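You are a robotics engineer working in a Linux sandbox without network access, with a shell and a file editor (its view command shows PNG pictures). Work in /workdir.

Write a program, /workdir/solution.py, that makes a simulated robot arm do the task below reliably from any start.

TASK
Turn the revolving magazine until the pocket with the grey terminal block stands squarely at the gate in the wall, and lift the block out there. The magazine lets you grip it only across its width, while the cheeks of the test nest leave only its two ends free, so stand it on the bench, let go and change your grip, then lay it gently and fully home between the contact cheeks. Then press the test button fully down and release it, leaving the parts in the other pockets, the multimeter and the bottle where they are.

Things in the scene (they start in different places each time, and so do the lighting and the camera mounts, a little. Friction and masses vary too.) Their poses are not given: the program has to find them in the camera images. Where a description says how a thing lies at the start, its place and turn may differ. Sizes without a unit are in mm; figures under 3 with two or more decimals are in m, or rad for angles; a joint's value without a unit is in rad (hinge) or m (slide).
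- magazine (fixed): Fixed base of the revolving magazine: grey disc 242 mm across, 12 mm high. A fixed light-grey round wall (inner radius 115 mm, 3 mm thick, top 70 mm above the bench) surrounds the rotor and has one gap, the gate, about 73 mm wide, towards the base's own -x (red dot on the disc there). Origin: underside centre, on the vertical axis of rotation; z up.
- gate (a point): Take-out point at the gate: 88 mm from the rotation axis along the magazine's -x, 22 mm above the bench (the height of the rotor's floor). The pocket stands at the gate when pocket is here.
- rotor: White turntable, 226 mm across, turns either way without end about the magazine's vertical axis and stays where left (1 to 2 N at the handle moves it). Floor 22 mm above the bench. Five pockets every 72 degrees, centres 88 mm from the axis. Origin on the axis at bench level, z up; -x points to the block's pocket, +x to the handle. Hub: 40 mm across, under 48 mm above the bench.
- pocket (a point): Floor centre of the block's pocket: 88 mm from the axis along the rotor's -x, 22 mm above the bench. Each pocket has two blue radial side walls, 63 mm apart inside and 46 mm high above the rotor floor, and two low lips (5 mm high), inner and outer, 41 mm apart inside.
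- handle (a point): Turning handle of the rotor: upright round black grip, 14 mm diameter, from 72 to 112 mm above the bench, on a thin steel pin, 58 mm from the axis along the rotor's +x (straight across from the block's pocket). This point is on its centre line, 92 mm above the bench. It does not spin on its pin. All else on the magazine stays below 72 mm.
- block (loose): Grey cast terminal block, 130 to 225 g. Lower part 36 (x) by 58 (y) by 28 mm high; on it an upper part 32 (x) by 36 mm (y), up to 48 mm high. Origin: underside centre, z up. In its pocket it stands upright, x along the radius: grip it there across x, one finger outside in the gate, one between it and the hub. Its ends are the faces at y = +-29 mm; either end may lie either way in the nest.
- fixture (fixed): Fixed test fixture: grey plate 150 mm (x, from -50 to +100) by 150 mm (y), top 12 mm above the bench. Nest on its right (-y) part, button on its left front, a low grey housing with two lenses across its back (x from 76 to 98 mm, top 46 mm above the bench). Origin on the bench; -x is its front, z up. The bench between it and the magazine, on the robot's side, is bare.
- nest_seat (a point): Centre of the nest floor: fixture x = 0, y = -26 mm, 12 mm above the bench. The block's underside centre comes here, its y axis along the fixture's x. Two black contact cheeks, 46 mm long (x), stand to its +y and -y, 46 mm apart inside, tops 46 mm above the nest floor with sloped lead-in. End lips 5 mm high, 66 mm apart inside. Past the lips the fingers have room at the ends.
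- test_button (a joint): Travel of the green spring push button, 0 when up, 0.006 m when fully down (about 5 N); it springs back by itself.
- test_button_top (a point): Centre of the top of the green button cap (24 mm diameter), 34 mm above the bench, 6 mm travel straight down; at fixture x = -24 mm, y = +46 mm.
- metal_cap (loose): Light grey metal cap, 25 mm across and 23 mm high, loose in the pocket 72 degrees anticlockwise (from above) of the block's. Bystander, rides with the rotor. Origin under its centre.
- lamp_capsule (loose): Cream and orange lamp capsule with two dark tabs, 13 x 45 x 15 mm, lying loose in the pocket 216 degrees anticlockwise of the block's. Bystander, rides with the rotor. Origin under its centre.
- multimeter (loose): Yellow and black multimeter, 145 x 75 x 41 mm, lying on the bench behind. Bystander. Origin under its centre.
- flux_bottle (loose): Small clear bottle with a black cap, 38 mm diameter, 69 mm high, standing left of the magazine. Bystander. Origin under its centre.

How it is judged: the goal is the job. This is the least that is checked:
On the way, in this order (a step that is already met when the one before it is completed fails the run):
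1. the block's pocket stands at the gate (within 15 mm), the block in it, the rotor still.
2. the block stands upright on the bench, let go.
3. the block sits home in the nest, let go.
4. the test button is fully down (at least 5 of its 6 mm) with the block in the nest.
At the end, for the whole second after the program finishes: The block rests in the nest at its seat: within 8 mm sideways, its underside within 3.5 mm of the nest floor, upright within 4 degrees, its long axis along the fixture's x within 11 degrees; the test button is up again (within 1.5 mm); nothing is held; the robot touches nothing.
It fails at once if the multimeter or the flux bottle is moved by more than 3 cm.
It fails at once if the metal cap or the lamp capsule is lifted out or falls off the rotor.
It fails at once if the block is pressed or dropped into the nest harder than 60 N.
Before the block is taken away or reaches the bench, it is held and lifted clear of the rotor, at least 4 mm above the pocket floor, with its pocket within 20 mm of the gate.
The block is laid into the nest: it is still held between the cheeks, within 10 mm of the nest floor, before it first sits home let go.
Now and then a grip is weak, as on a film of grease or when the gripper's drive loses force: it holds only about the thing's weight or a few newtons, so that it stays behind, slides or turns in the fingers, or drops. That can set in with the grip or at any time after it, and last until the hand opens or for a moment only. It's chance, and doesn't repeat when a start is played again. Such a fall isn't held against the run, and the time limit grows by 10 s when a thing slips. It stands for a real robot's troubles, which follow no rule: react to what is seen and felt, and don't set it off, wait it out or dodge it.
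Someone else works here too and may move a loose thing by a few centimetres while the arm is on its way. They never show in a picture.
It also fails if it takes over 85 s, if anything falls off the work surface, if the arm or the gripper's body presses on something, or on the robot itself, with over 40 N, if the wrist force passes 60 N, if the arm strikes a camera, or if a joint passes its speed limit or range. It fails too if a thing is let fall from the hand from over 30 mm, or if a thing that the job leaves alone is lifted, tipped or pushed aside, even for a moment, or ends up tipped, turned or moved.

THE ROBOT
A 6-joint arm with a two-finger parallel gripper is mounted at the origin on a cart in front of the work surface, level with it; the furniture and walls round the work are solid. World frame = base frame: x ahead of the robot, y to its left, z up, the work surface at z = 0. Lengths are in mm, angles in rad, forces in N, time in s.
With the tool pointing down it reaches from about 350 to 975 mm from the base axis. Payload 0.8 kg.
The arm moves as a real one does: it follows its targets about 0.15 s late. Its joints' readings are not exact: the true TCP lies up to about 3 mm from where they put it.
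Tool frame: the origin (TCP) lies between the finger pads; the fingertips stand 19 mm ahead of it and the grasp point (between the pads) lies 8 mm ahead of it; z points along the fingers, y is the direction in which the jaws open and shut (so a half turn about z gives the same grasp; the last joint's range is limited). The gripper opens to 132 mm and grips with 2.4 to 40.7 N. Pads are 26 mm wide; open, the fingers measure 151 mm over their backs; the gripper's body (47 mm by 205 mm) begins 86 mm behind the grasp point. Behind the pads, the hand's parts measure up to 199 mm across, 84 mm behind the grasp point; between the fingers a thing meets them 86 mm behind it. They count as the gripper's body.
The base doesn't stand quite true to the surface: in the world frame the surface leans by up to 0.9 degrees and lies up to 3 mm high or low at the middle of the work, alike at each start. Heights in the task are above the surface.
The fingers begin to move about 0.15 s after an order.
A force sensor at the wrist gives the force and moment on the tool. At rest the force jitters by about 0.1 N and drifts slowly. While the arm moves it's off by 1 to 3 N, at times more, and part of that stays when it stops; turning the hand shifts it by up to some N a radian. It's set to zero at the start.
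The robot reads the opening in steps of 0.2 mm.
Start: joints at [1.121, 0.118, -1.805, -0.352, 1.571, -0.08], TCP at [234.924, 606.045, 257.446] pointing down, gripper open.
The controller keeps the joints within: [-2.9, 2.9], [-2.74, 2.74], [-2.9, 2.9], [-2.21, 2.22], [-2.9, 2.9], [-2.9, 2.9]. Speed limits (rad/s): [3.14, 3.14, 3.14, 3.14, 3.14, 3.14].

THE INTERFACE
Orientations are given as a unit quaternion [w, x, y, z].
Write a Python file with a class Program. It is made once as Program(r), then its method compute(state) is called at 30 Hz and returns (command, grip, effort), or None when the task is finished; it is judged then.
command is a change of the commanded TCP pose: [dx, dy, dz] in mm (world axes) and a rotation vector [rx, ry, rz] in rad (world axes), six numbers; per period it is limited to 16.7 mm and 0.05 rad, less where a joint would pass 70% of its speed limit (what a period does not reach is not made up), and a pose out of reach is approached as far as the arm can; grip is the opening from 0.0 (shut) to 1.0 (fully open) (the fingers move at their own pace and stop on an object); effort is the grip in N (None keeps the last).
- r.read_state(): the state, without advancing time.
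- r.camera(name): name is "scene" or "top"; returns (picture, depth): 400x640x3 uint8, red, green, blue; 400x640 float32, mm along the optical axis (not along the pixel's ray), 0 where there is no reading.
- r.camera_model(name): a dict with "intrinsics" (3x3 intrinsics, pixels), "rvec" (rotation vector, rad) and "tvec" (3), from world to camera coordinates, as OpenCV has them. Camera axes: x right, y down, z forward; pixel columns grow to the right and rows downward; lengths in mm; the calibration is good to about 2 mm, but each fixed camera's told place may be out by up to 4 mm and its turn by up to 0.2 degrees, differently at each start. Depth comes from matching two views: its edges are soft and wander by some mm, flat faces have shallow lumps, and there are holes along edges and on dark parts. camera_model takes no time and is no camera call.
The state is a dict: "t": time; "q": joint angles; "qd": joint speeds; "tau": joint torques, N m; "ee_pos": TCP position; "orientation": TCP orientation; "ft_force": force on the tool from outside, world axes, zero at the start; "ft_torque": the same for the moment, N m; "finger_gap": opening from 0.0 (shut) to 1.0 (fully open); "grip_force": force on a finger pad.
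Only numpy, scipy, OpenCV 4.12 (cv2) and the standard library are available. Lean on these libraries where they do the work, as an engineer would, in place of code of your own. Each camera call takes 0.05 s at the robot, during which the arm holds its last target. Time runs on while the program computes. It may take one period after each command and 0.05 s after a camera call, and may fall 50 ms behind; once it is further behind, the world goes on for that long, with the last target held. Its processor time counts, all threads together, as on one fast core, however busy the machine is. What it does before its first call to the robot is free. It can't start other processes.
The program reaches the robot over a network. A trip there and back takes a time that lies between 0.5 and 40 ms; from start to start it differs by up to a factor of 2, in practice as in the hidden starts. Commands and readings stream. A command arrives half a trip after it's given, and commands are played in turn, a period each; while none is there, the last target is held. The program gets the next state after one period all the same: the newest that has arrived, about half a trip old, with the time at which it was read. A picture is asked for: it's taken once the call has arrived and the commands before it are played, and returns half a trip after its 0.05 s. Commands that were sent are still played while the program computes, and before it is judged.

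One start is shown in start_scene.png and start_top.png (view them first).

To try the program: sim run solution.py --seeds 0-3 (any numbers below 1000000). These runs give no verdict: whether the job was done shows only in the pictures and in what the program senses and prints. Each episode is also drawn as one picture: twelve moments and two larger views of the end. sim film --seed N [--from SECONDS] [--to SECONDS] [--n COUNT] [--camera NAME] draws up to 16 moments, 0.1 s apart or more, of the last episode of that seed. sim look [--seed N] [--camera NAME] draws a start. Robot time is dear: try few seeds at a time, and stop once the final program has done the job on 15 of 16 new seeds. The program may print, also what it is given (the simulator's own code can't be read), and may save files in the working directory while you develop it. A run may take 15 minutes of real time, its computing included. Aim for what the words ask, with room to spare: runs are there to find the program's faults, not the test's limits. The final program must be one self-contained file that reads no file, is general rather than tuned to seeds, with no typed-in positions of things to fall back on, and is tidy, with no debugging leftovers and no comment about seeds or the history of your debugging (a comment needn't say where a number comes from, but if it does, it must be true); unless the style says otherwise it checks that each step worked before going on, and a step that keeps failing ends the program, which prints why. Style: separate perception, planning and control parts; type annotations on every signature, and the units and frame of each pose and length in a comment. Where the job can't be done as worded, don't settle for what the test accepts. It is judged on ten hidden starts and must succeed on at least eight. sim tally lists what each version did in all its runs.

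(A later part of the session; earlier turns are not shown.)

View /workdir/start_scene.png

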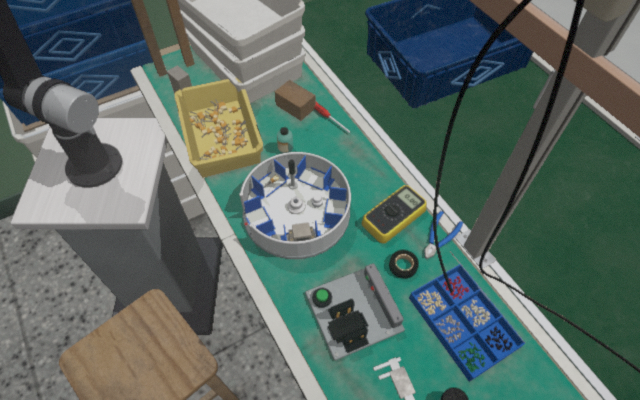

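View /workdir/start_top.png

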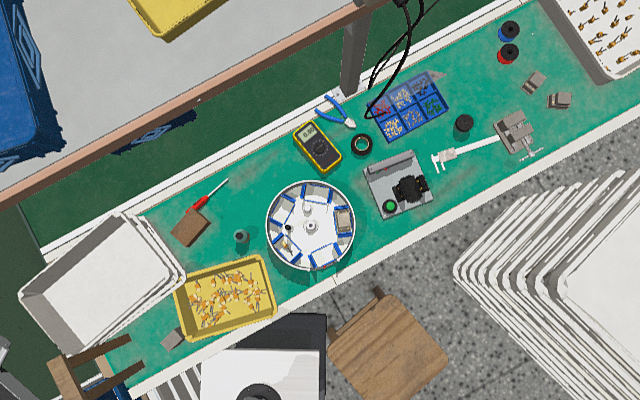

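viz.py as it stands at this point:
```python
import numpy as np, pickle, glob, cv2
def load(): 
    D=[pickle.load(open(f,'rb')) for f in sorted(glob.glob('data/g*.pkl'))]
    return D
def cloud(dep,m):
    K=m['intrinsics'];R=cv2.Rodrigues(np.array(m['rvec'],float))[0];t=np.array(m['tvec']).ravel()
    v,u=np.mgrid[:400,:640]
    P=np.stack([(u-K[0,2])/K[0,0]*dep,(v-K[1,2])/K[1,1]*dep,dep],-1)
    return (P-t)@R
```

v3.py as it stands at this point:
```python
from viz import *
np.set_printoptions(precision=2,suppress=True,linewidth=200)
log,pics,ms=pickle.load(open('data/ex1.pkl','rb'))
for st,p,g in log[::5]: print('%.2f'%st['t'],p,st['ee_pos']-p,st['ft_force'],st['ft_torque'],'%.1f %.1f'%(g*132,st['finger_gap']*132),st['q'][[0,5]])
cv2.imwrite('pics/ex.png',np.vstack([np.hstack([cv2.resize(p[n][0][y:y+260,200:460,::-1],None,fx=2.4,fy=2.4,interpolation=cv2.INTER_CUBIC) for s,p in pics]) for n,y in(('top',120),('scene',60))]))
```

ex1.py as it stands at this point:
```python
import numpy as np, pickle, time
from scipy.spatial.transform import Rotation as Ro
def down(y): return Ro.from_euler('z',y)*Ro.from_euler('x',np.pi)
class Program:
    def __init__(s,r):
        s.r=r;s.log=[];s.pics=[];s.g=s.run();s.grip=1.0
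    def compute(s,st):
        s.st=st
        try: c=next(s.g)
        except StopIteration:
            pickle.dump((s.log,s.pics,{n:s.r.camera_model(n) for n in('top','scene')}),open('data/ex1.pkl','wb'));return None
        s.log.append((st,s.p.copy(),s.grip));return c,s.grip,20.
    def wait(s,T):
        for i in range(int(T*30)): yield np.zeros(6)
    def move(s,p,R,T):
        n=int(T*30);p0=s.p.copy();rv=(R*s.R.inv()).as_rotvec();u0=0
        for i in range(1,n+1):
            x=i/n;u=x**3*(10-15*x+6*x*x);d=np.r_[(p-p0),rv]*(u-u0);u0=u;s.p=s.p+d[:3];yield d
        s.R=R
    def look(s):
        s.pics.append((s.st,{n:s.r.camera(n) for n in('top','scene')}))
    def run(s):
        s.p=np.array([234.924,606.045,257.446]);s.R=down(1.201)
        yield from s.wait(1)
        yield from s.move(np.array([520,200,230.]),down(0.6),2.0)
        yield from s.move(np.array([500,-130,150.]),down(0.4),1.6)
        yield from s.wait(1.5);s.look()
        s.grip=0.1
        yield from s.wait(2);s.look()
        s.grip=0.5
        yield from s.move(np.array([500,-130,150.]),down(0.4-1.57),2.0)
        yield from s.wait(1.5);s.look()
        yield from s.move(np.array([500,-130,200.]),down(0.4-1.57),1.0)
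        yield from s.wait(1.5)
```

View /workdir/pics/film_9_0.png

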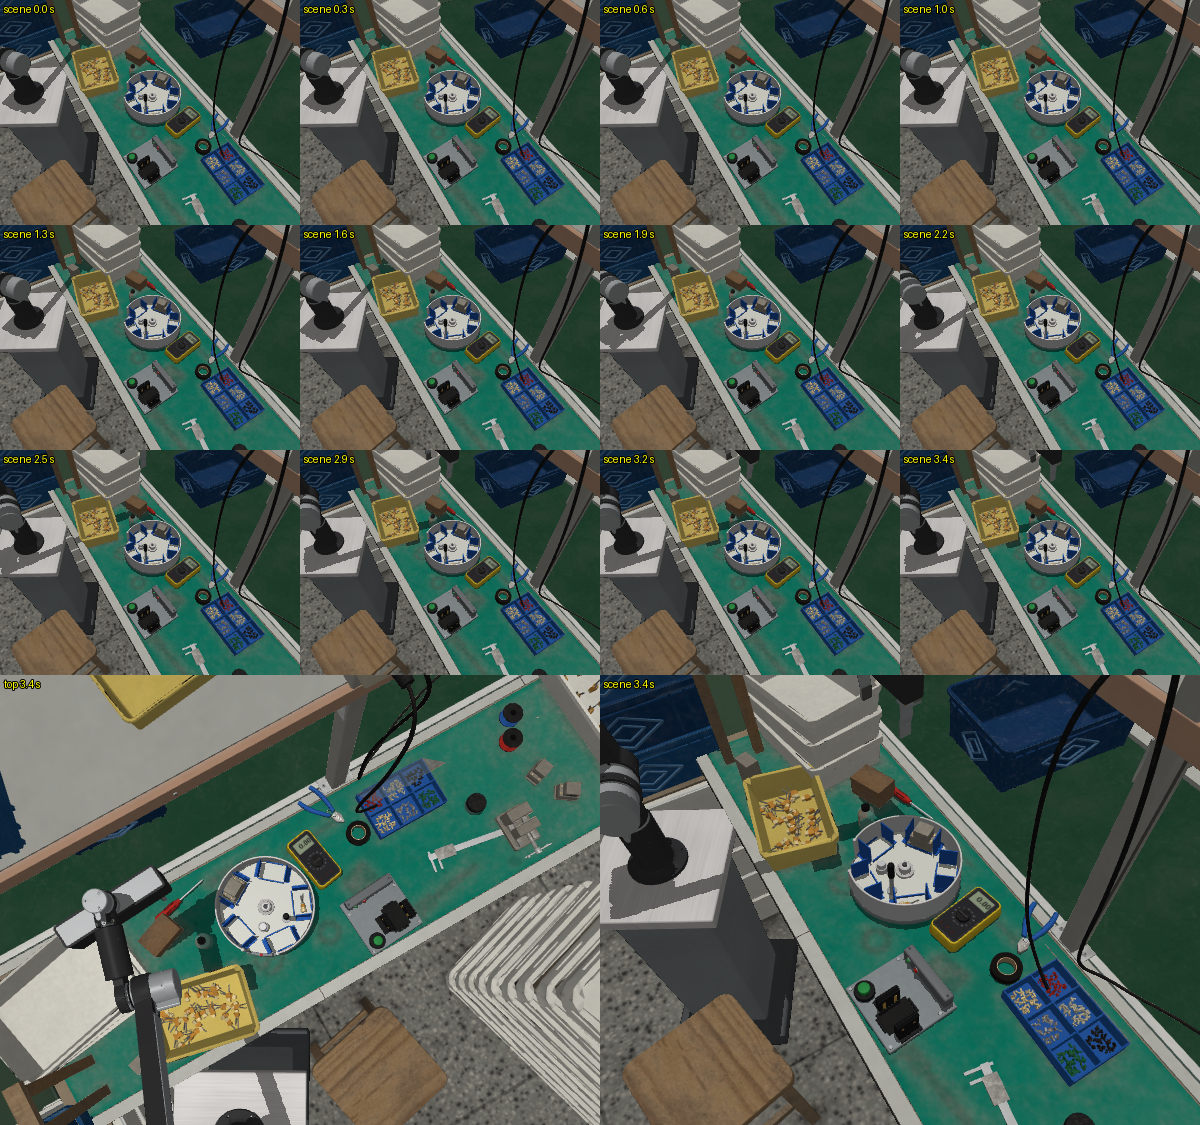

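```bash
cd /workdir; cat > v4.py <<'E'
from viz import *
D=load()
out=[]
for d in D[:3]:
  H=np.full((300,250),-50.)
  for n in ('top','scene'):
    ds=np.array([b for a,b in d[n]]);ok=(ds>0).all(0);P=cloud(ds.mean(0),d[n+'_m'])[ok]
    i=((1000-P[:,0])/4).astype(int);j=((700-P[:,1])/4).astype(int);k=(i>=0)&(i<250)&(j>=0)&(j<300)
    np.maximum.at(H,(j[k],i[k]),P[k,2])
  H=H.T
  im=cv2.resize(cv2.applyColorMap(np.clip((H+50)/2,0,255).astype(np.uint8),cv2.COLORMAP_TURBO),None,fx=2,fy=2,interpolation=0)
  for x in range(100,1000,100):
    for y in range(-400,700,100):
      i=(1000-x)//4;j=(700-y)//4
      cv2.putText(im,'%d'%H[i-12:i+12,j-12:j+12].max(),(j*2-12,i*2),0,.4,(255,255,255))
  out.append(im)
cv2.imwrite('pics/h.png',np.hstack(out))
E
python3 v4.py; sim film --seed 0 --from 1.5 --to 3.4 --n 8 --camera top
```

View /workdir/pics/h.png

```text
picture: /workdir/pics/part_0_0.png
```

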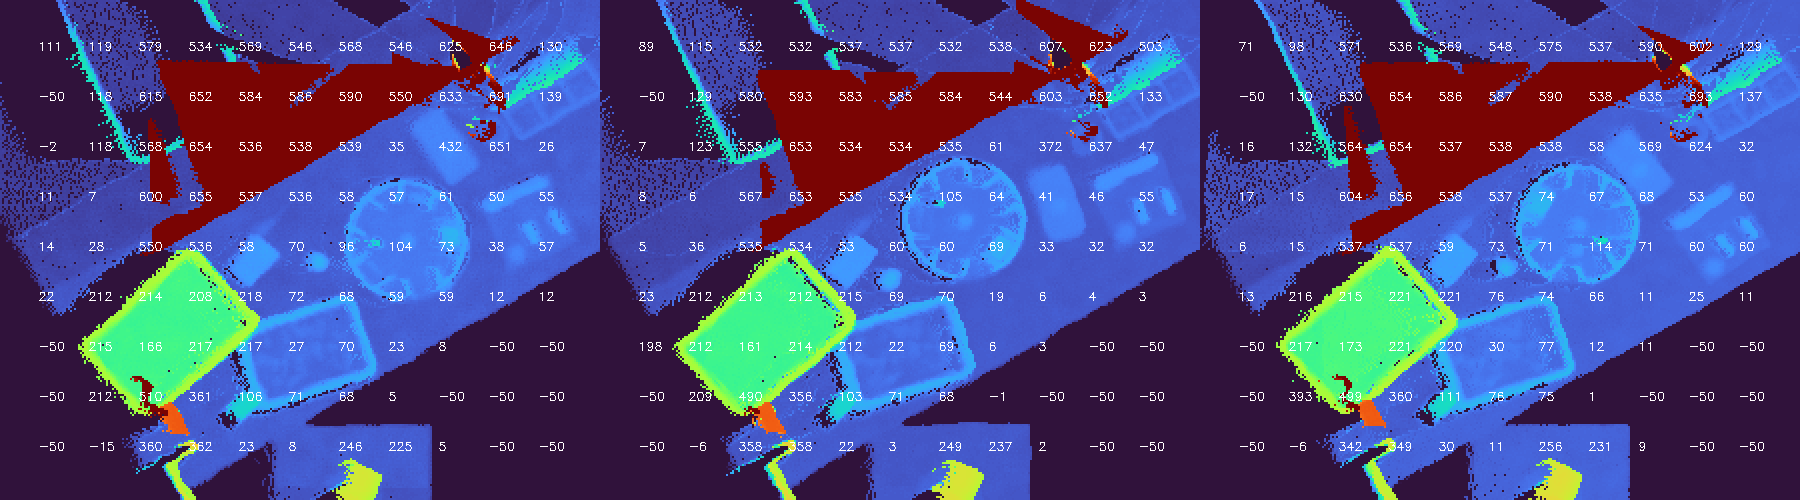

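```bash
cd /workdir; sed -i 's/np.array(\[520,200,230.\])/np.array([440,170,270.])/' ex1.py; sim run ex1.py --seeds 0; python3 v3.py
```

View /workdir/pics/ex.png

```text
seed 0: ran (15.8 s)
  peaks (forces smoothed over 0.04 s; joint_speed as a share of its limit): {'wrist_N': 1.9, 'joint_speed': 0.48}
seed 0 drawn, picture: /workdir/pics/film_10_0.png
1 run
0.00 [234.92 606.04 257.45] [-2.58 -2.41 -7.93] [0. 0. 0.] [-0. -0.  0.] 132.0 131.9 [ 1.12 -0.08]
0.16 [234.92 606.04 257.45] [-2.8  -2.87 -8.75] [-0.5   0.   -0.72] [-0.01  0.02  0.  ] 132.0 131.9 [ 1.12 -0.08]
0.33 [234.92 606.04 257.45] [-2.68 -2.59 -8.24] [-0.31 -0.33  0.1 ] [-0.02  0.01  0.  ] 132.0 131.9 [ 1.12 -0.08]
0.49 [234.92 606.04 257.45] [-2.45 -2.09 -7.38] [-0.13  0.25  0.26] [0.01 0.01 0.  ] 132.0 131.9 [ 1.12 -0.08]
0.66 [234.92 606.04 257.45] [-2.39 -1.96 -7.15] [-0.08  0.32  0.73] [0.02 0.   0.  ] 132.0 131.9 [ 1.12 -0.08]
0.82 [234.92 606.04 257.45] [-2.54 -2.27 -7.71] [-0.34  0.14  0.26] [ 0.01  0.   -0.01] 132.0 131.9 [ 1.12 -0.08]
0.99 [234.93 606.03 257.45] [-2.71 -2.6  -8.31] [ 0.17  0.15 -0.61] [ 0.   -0.01 -0.  ] 132.0 131.9 [ 1.12 -0.08]
1.16 [236.68 602.31 257.55] [-4.46  1.11 -8.41] [-0.02 -0.05 -0.42] [-0.01  0.01  0.01] 132.0 131.9 [ 1.12 -0.08]
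1.32 [244.34 586.02 258.02] [-11.51  18.14  -5.13] [-0.8   0.3  -0.68] [-0.    0.02  0.  ] 132.0 131.9 [ 1.12 -0.08]
1.49 [259.92 552.9  258.98] [-17.9   37.17   0.05] [0.52 1.14 0.36] [ 0.02 -0.01 -0.01] 132.0 131.9 [ 1.1  -0.08]
1.66 [283.15 503.5  260.4 ] [-25.58  53.63  -1.  ] [0.13 0.67 0.65] [ 0.04  0.03 -0.  ] 132.0 131.9 [ 1.05 -0.08]
1.82 [312.13 441.89 262.17] [-31.1   68.32  -0.08] [0.04 0.84 0.31] [ 0.03  0.01 -0.01] 132.0 131.9 [ 0.98 -0.09]
1.99 [343.87 374.41 264.12] [-33.95  75.8    0.38] [0.5  0.77 0.21] [-0.    0.01 -0.  ] 132.0 131.9 [ 0.87 -0.11]
2.16 [374.9  308.42 266.01] [-33.18  75.16   0.83] [-0.44  0.12 -0.78] [-0.02 -0.02 -0.01] 132.0 131.9 [ 0.74 -0.15]
2.33 [401.89 251.02 267.67] [-28.39  65.47   1.2 ] [0.89 1.37 0.86] [-0.03  0.    0.  ] 132.0 131.9 [ 0.6 -0.2]
2.49 [422.21 207.82 268.91] [-19.93  47.29   1.63] [-0.65 -0.18 -0.75] [-0.02 -0.01 -0.  ] 132.0 131.9 [ 0.46 -0.25]
2.66 [434.54 181.6  269.67] [-12.05  28.83   2.  ] [ 0.73  0.36 -0.06] [0.07 0.02 0.01] 132.0 131.9 [ 0.35 -0.29]
2.83 [439.45 171.17 269.97] [-3.75  7.97  2.02] [0.77 0.04 0.43] [-0.02 -0.02  0.  ] 132.0 131.9 [ 0.28 -0.32]
2.99 [440.01 169.97 269.99] [-0.19 -0.91  2.  ] [ 0.91 -0.64  0.04] [-0.01 -0.02 -0.01] 132.0 131.9 [ 0.26 -0.33]
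3.16 [440.96 165.18 268.07] [-1.12  3.7   3.82] [ 0.79 -0.67 -0.38] [-0.04 -0.01 -0.01] 132.0 131.9 [ 0.26 -0.34]
3.33 [444.97 145.17 260.07] [-5.15 23.78 10.16] [ 1.36 -0.75  0.17] [-0.01 -0.03 -0.01] 132.0 131.9 [ 0.25 -0.35]
3.49 [452.59 107.04 244.81] [-8.28 40.69 16.89] [ 1.21 -0.42 -0.68] [-0.14 -0.05 -0.01] 132.0 131.9 [ 0.22 -0.38]
3.66 [463.04  54.79 223.92] [-11.31  59.11  23.2 ] [ 0.16 -1.08 -0.69] [-0.03 -0.04 -0.01] 132.0 131.9 [ 0.14 -0.44]
3.83 [474.67  -3.33 200.67] [-12.27  67.44  26.3 ] [ 2.5  -0.59  0.41] [-0.02 -0.01 -0.01] 132.0 131.9 [ 0.03 -0.51]
3.99 [485.5 -57.5 179. ] [-11.2   64.44  25.12] [0.65 0.63 1.02] [-0.02 -0.03 -0.02] 132.0 131.9 [-0.1 -0.6]
4.16 [493.79 -98.95 162.42] [-9.42 47.96 19.56] [ 1.81 -3.5  -0.48] [-0.03 -0.06 -0.02] 132.0 131.9 [-0.21 -0.67]
4.33 [ 498.52 -122.61  152.96] [-11.62  28.19   5.42] [ 0.24 -0.57 -0.37] [-0.02 -0.01 -0.01] 132.0 131.9 [-0.3  -0.72]
4.49 [ 499.96 -129.8   150.08] [-7.98  8.35 -1.23] [ 1.62 -0.65 -0.51] [-0.06 -0.07 -0.02] 132.0 131.9 [-0.34 -0.74]
4.66 [ 500. -130.  150.] [-2.68  0.14 -1.32] [ 1.39 -1.33 -0.29] [-0.03 -0.04 -0.02] 132.0 131.9 [-0.36 -0.75]
4.83 [ 500. -130.  150.] [-0.79 -0.17 -0.45] [ 1.18 -0.77 -0.33] [-0.04 -0.04 -0.01] 132.0 131.9 [-0.36 -0.75]
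4.99 [ 500. -130.  150.] [-0.3  -0.24 -0.08] [ 1.18 -0.81 -0.24] [-0.04 -0.02 -0.01] 132.0 131.9 [-0.36 -0.75]
5.16 [ 500. -130.  150.] [-0.14 -0.21 -0.02] [ 0.83 -0.92 -0.32] [-0.04 -0.02 -0.01] 132.0 131.9 [-0.36 -0.75]
5.33 [ 500. -130.  150.] [-0.08 -0.19 -0.01] [ 1.03 -0.86 -0.21] [-0.04 -0.03 -0.01] 132.0 131.9 [-0.36 -0.75]
5.49 [ 500. -130.  150.] [-0.06 -0.17 -0.01] [ 1.08 -0.97  0.02] [-0.05 -0.03 -0.01] 132.0 131.9 [-0.36 -0.75]
5.66 [ 500. -130.  150.] [-0.05 -0.17 -0.01] [ 1.09 -0.88 -0.14] [-0.04 -0.03 -0.01] 132.0 131.9 [-0.36 -0.75]
5.83 [ 500. -130.  150.] [-0.05 -0.17 -0.  ] [ 1.02 -0.93 -0.17] [-0.05 -0.03 -0.01] 132.0 131.9 [-0.36 -0.75]
5.99 [ 500. -130.  150.] [-0.05 -0.18 -0.01] [ 1.11 -0.74 -0.2 ] [-0.04 -0.03 -0.02] 132.0 131.9 [-0.36 -0.75]
6.29 [ 500. -130.  150.] [-0.05 -0.18 -0.  ] [ 1.1  -0.97 -0.2 ] [-0.04 -0.03 -0.02] 13.2 131.9 [-0.36 -0.75]
6.46 [ 500. -130.  150.] [-0.05 -0.18 -0.01] [ 1.13 -0.88 -0.21] [-0.05 -0.03 -0.02] 13.2 125.0 [-0.36 -0.75]
6.62 [ 500. -130.  150.] [-0.05 -0.19 -0.01] [ 1.   -0.83 -0.11] [-0.03 -0.03 -0.01] 13.2 92.8 [-0.36 -0.75]
6.79 [ 500. -130.  150.] [-0.05 -0.19 -0.  ] [ 1.14 -0.74 -0.17] [-0.03 -0.03 -0.  ] 13.2 58.8 [-0.36 -0.75]
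6.96 [ 500. -130.  150.] [-0.05 -0.19 -0.  ] [ 1.06 -0.69 -0.19] [-0.03 -0.03  0.  ] 13.2 24.5 [-0.36 -0.75]
7.12 [ 500. -130.  150.] [-0.06 -0.2  -0.01] [ 1.01 -0.79 -0.15] [-0.04 -0.02 -0.01] 13.2 13.5 [-0.36 -0.75]
7.29 [ 500. -130.  150.] [-0.06 -0.19 -0.01] [ 1.04 -0.56 -0.27] [-0.04 -0.03 -0.02] 13.2 13.1 [-0.36 -0.75]
7.46 [ 500. -130.  150.] [-0.06 -0.19 -0.01] [ 1.06 -0.7  -0.15] [-0.03 -0.03 -0.01] 13.2 13.1 [-0.36 -0.75]
7.62 [ 500. -130.  150.] [-0.05 -0.19 -0.  ] [ 1.19 -0.66 -0.36] [-0.03 -0.03 -0.  ] 13.2 13.1 [-0.36 -0.75]
7.79 [ 500. -130.  150.] [-0.06 -0.19 -0.  ] [ 1.29 -0.6  -0.32] [-0.03 -0.04 -0.02] 13.2 13.1 [-0.36 -0.75]
7.96 [ 500. -130.  150.] [-0.06 -0.2  -0.01] [ 1.22 -0.67 -0.21] [-0.03 -0.03 -0.01] 13.2 13.1 [-0.36 -0.75]
8.12 [ 500. -130.  150.] [-0.06 -0.19 -0.01] [ 1.26 -0.62 -0.22] [-0.03 -0.04 -0.01] 13.2 13.1 [-0.36 -0.75]
8.42 [ 500. -130.  150.] [-0.05 -0.2  -0.  ] [ 1.26 -0.64 -0.16] [-0.02 -0.03 -0.01] 66.0 13.1 [-0.36 -0.75]
8.58 [ 500. -130.  150.] [-0.05 -0.19 -0.  ] [ 1.26 -0.66 -0.35] [-0.04 -0.03 -0.01] 66.0 20.1 [-0.36 -0.75]
8.75 [ 500. -130.  150.] [-0.04 -0.15 -0.01] [ 1.81 -0.52 -0.04] [-0.03 -0.03 -0.01] 66.0 52.2 [-0.36 -0.73]
8.92 [ 500. -130.  150.] [-0.04 -0.15 -0.01] [ 0.99 -1.08  0.56] [-0.05 -0.04 -0.01] 66.0 65.6 [-0.36 -0.65]
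9.08 [ 500. -130.  150.] [-0.03 -0.14 -0.01] [ 0.48 -1.82  0.56] [-0.05 -0.03 -0.01] 66.0 66.0 [-0.36 -0.51]
9.25 [ 500. -130.  150.] [-0.03 -0.12 -0.01] [ 1.69 -1.76  0.22] [-0.06 -0.04 -0.03] 66.0 66.0 [-0.36 -0.33]
9.42 [ 500. -130.  150.] [-0.03 -0.13 -0.01] [ 1.54 -2.48  0.66] [-0.09 -0.03 -0.03] 66.0 66.0 [-0.36 -0.1 ]
9.58 [ 500. -130.  150.] [-0.04 -0.14 -0.01] [ 1.87 -2.65  0.18] [-0.1  -0.03 -0.03] 66.0 66.0 [-0.36  0.14]
9.75 [ 500. -130.  150.] [-0.04 -0.14 -0.  ] [ 1.11 -3.71 -0.01] [-0.13 -0.03 -0.04] 66.0 66.0 [-0.36  0.38]
9.92 [ 500. -130.  150.] [-0.04 -0.14 -0.01] [ 0.95 -2.99 -0.3 ] [-0.13 -0.04 -0.04] 66.0 66.0 [-0.36  0.57]
10.08 [ 500. -130.  150.] [-0.03 -0.13 -0.01] [ 1.02 -2.92  0.06] [-0.11 -0.02 -0.04] 66.0 66.0 [-0.36  0.7 ]
10.25 [ 500. -130.  150.] [-0.03 -0.13 -0.01] [ 0.08 -3.57  0.05] [-0.15 -0.02 -0.04] 66.0 66.0 [-0.36  0.78]
10.42 [ 500. -130.  150.] [-0.04 -0.14 -0.01] [ 0.51 -3.57  0.26] [-0.13 -0.01 -0.04] 66.0 66.0 [-0.36  0.81]
10.58 [ 500. -130.  150.] [-0.04 -0.14 -0.01] [ 0.54 -3.51  0.  ] [-0.13 -0.01 -0.03] 66.0 66.0 [-0.36  0.82]
10.75 [ 500. -130.  150.] [-0.03 -0.14 -0.01] [ 0.47 -3.51  0.09] [-0.13 -0.01 -0.03] 66.0 66.0 [-0.36  0.82]
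10.92 [ 500. -130.  150.] [-0.03 -0.13 -0.  ] [ 0.62 -3.48  0.12] [-0.13 -0.01 -0.03] 66.0 66.0 [-0.36  0.82]
11.08 [ 500. -130.  150.] [-0.03 -0.13 -0.  ] [ 0.64 -3.6  -0.05] [-0.12 -0.01 -0.04] 66.0 66.0 [-0.36  0.82]
11.25 [ 500. -130.  150.] [-0.04 -0.14 -0.01] [ 0.56 -3.6  -0.05] [-0.13 -0.01 -0.03] 66.0 66.0 [-0.36  0.82]
11.42 [ 500. -130.  150.] [-0.04 -0.14 -0.01] [ 0.44 -3.7  -0.05] [-0.13 -0.01 -0.04] 66.0 66.0 [-0.36  0.82]
11.58 [ 500. -130.  150.] [-0.03 -0.14 -0.01] [ 0.53 -3.57 -0.1 ] [-0.12 -0.01 -0.03] 66.0 66.0 [-0.36  0.82]
11.75 [ 500. -130.  150.] [-0.01 -0.14  0.01] [ 0.57 -3.81  0.03] [-0.13 -0.01 -0.03] 66.0 66.0 [-0.36  0.82]
12.05 [ 500.   -130.    150.43] [ 0.03 -0.16 -0.38] [ 0.63 -3.64 -0.26] [-0.14 -0.01 -0.04] 66.0 66.0 [-0.36  0.82]
12.22 [ 500.   -130.    156.09] [ 0.1   0.13 -6.04] [ 0.59 -3.65 -0.18] [-0.13 -0.01 -0.04] 66.0 66.0 [-0.35  0.82]
12.38 [ 500.   -130.    168.82] [ -0.58   0.32 -16.35] [-0.01 -3.68 -0.61] [-0.16  0.02 -0.04] 66.0 66.0 [-0.35  0.82]
12.55 [ 500.   -130.    184.13] [  0.2    0.12 -18.07] [ 0.53 -2.94  0.63] [-0.13 -0.03 -0.03] 66.0 66.0 [-0.35  0.82]
12.72 [ 500.   -130.    195.66] [  0.43   0.1  -13.49] [ 0.23 -4.13 -0.25] [-0.13 -0.01 -0.04] 66.0 66.0 [-0.35  0.82]
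12.88 [ 500.   -130.    199.87] [ 0.44  0.07 -5.35] [ 0.14 -3.48  0.34] [-0.13 -0.01 -0.03] 66.0 66.0 [-0.35  0.82]
13.05 [ 500. -130.  200.] [ 0.12  0.17 -0.71] [ 0.9  -3.95  0.17] [-0.14 -0.02 -0.04] 66.0 66.0 [-0.35  0.82]
13.22 [ 500. -130.  200.] [-0.23  0.28 -0.52] [ 0.72 -3.76  0.1 ] [-0.13 -0.01 -0.04] 66.0 66.0 [-0.35  0.82]
13.38 [ 500. -130.  200.] [-0.09  0.24 -0.29] [ 0.5  -3.84 -0.05] [-0.13  0.   -0.03] 66.0 66.0 [-0.35  0.82]
13.55 [ 500. -130.  200.] [-0.01  0.23 -0.14] [ 0.23 -3.55  0.05] [-0.12  0.   -0.04] 66.0 66.0 [-0.35  0.82]
13.72 [ 500. -130.  200.] [ 0.02  0.22 -0.06] [ 0.3  -3.76 -0.03] [-0.14 -0.   -0.04] 66.0 66.0 [-0.35  0.82]
13.88 [ 500. -130.  200.] [ 0.03  0.2  -0.03] [ 0.43 -3.76 -0.09] [-0.13 -0.02 -0.04] 66.0 66.0 [-0.35  0.82]
14.05 [ 500. -130.  200.] [ 0.03  0.19 -0.02] [ 0.21 -3.56  0.03] [-0.13 -0.   -0.04] 66.0 66.0 [-0.35  0.82]
14.22 [ 500. -130.  200.] [ 0.03  0.2  -0.02] [ 0.31 -3.72  0.13] [-0.13  0.   -0.04] 66.0 66.0 [-0.35  0.82]
14.38 [ 500. -130.  200.] [ 0.03  0.21 -0.02] [ 0.29 -3.75  0.08] [-0.14  0.   -0.04] 66.0 66.0 [-0.35  0.82]
```

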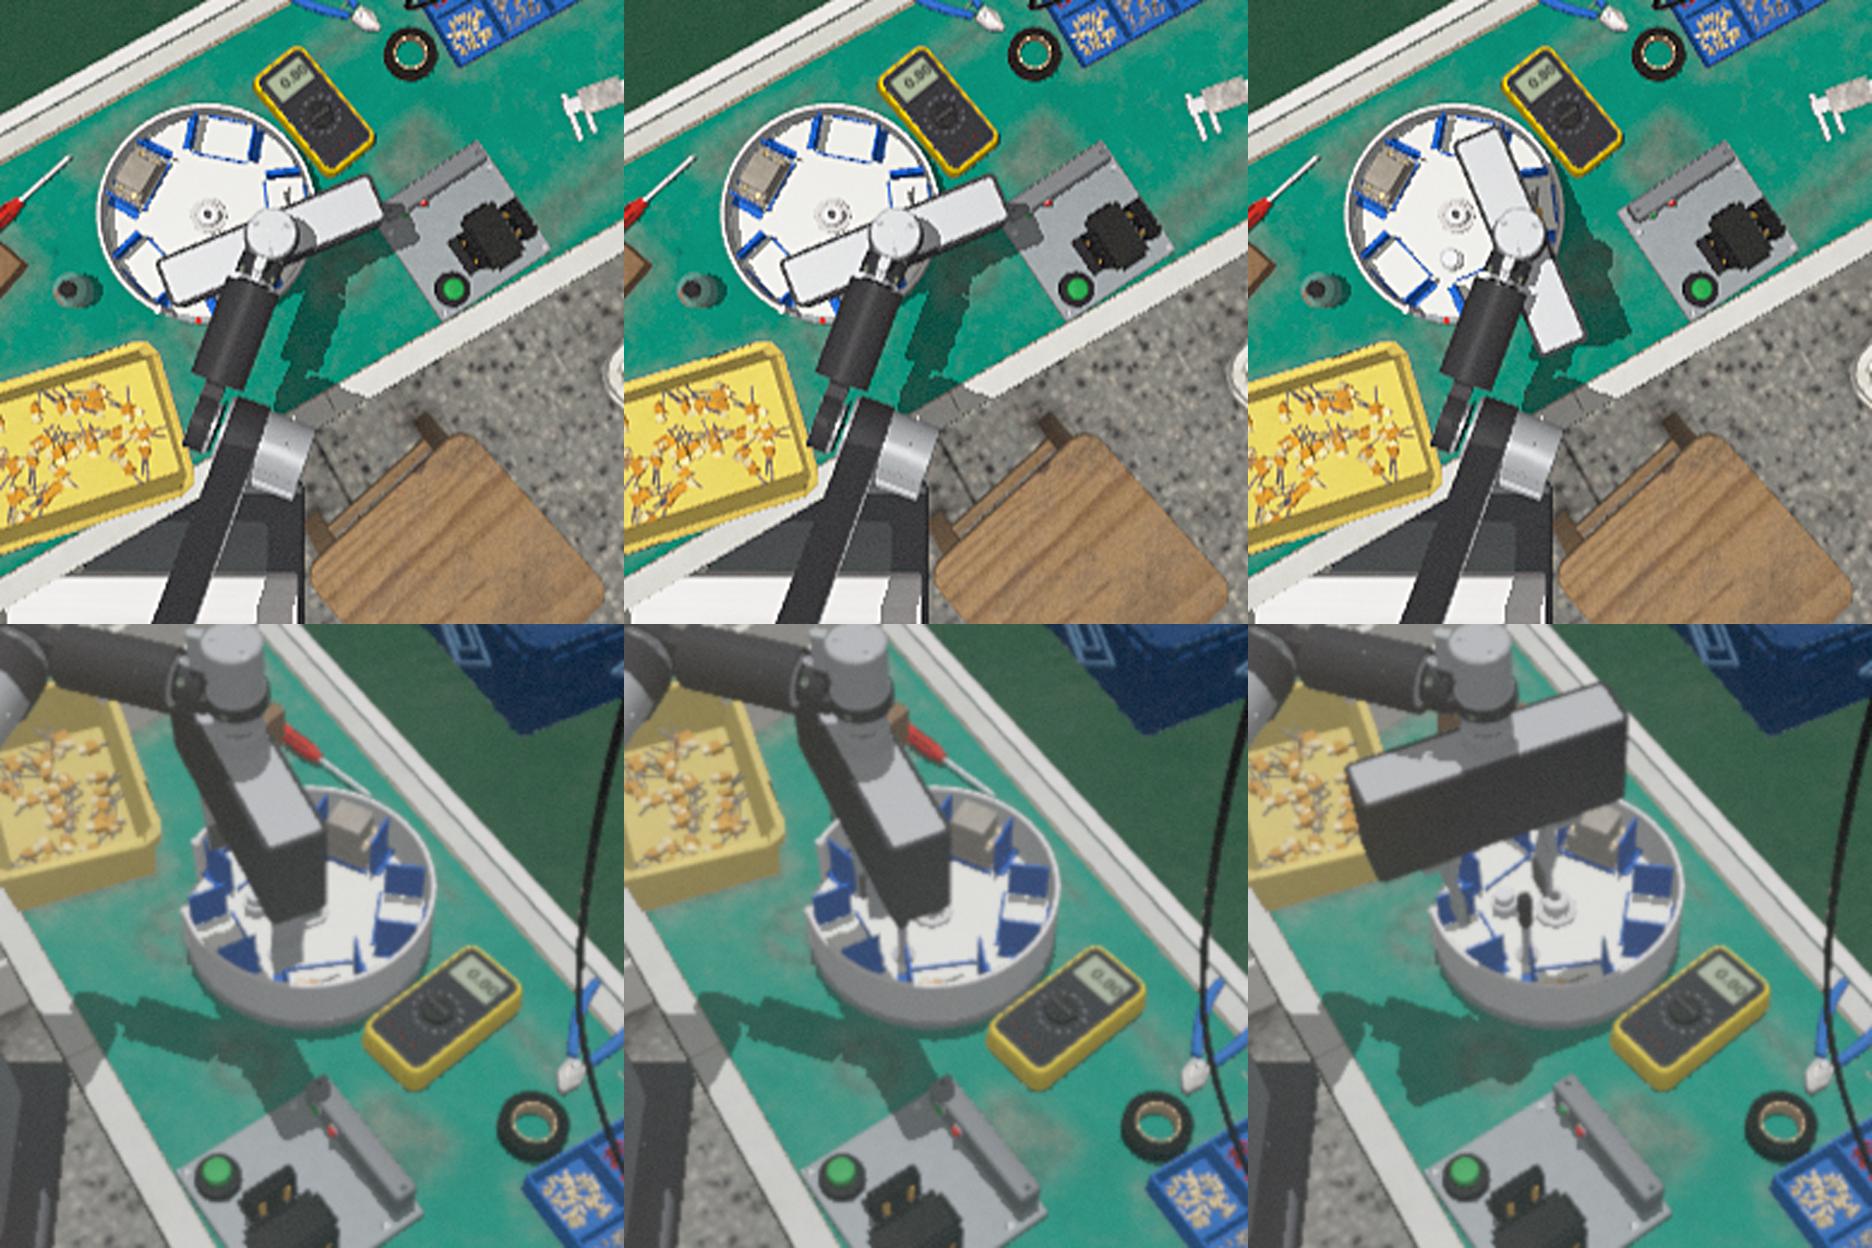

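```bash
cd /workdir; cat > v5.py <<'E'
from viz import *
D=load()
def crop(im,x,y,w,h,f): return cv2.resize(im[y:y+h,x:x+w,::-1],None,fx=f,fy=f,interpolation=cv2.INTER_CUBIC)
d=D[0];im=np.mean([a for a,b in d['top']],0);sc=np.mean([a for a,b in d['scene']],0)
g=lambda im:np.repeat(np.clip((im[...,1]-im[...,0])*2+30,0,255)[...,None],3,2)
r1=np.hstack([crop(im,255,160,180,105,7),crop(g(im),255,160,90,105,7)])
r2=np.hstack([crop(sc,250,150,180,105,7),crop(g(sc),250,150,90,105,7)])
cv2.imwrite('pics/z.png',np.clip(np.vstack([r1,r2]),0,255).astype(np.uint8))
o=[]
for dd in (D[0],):
  for n,(x,y) in (('top',(255,160)),('scene',(250,150))):
    row=[]
    for a,b in dd[n]:
      z=cloud(b,dd[n+'_m'])[...,2];c=cv2.applyColorMap(np.clip((z+10)*2,0,255).astype(np.uint8),cv2.COLORMAP_TURBO);c[b==0]=0
      row.append(cv2.resize(c[y:y+110,x:x+115],None,fx=4,fy=4,interpolation=0))
    o.append(np.hstack(row))
cv2.imwrite('pics/z2.png',np.vstack(o))
E
python3 v5.py
```

View /workdir/pics/z.png

View /workdir/pics/z2.png

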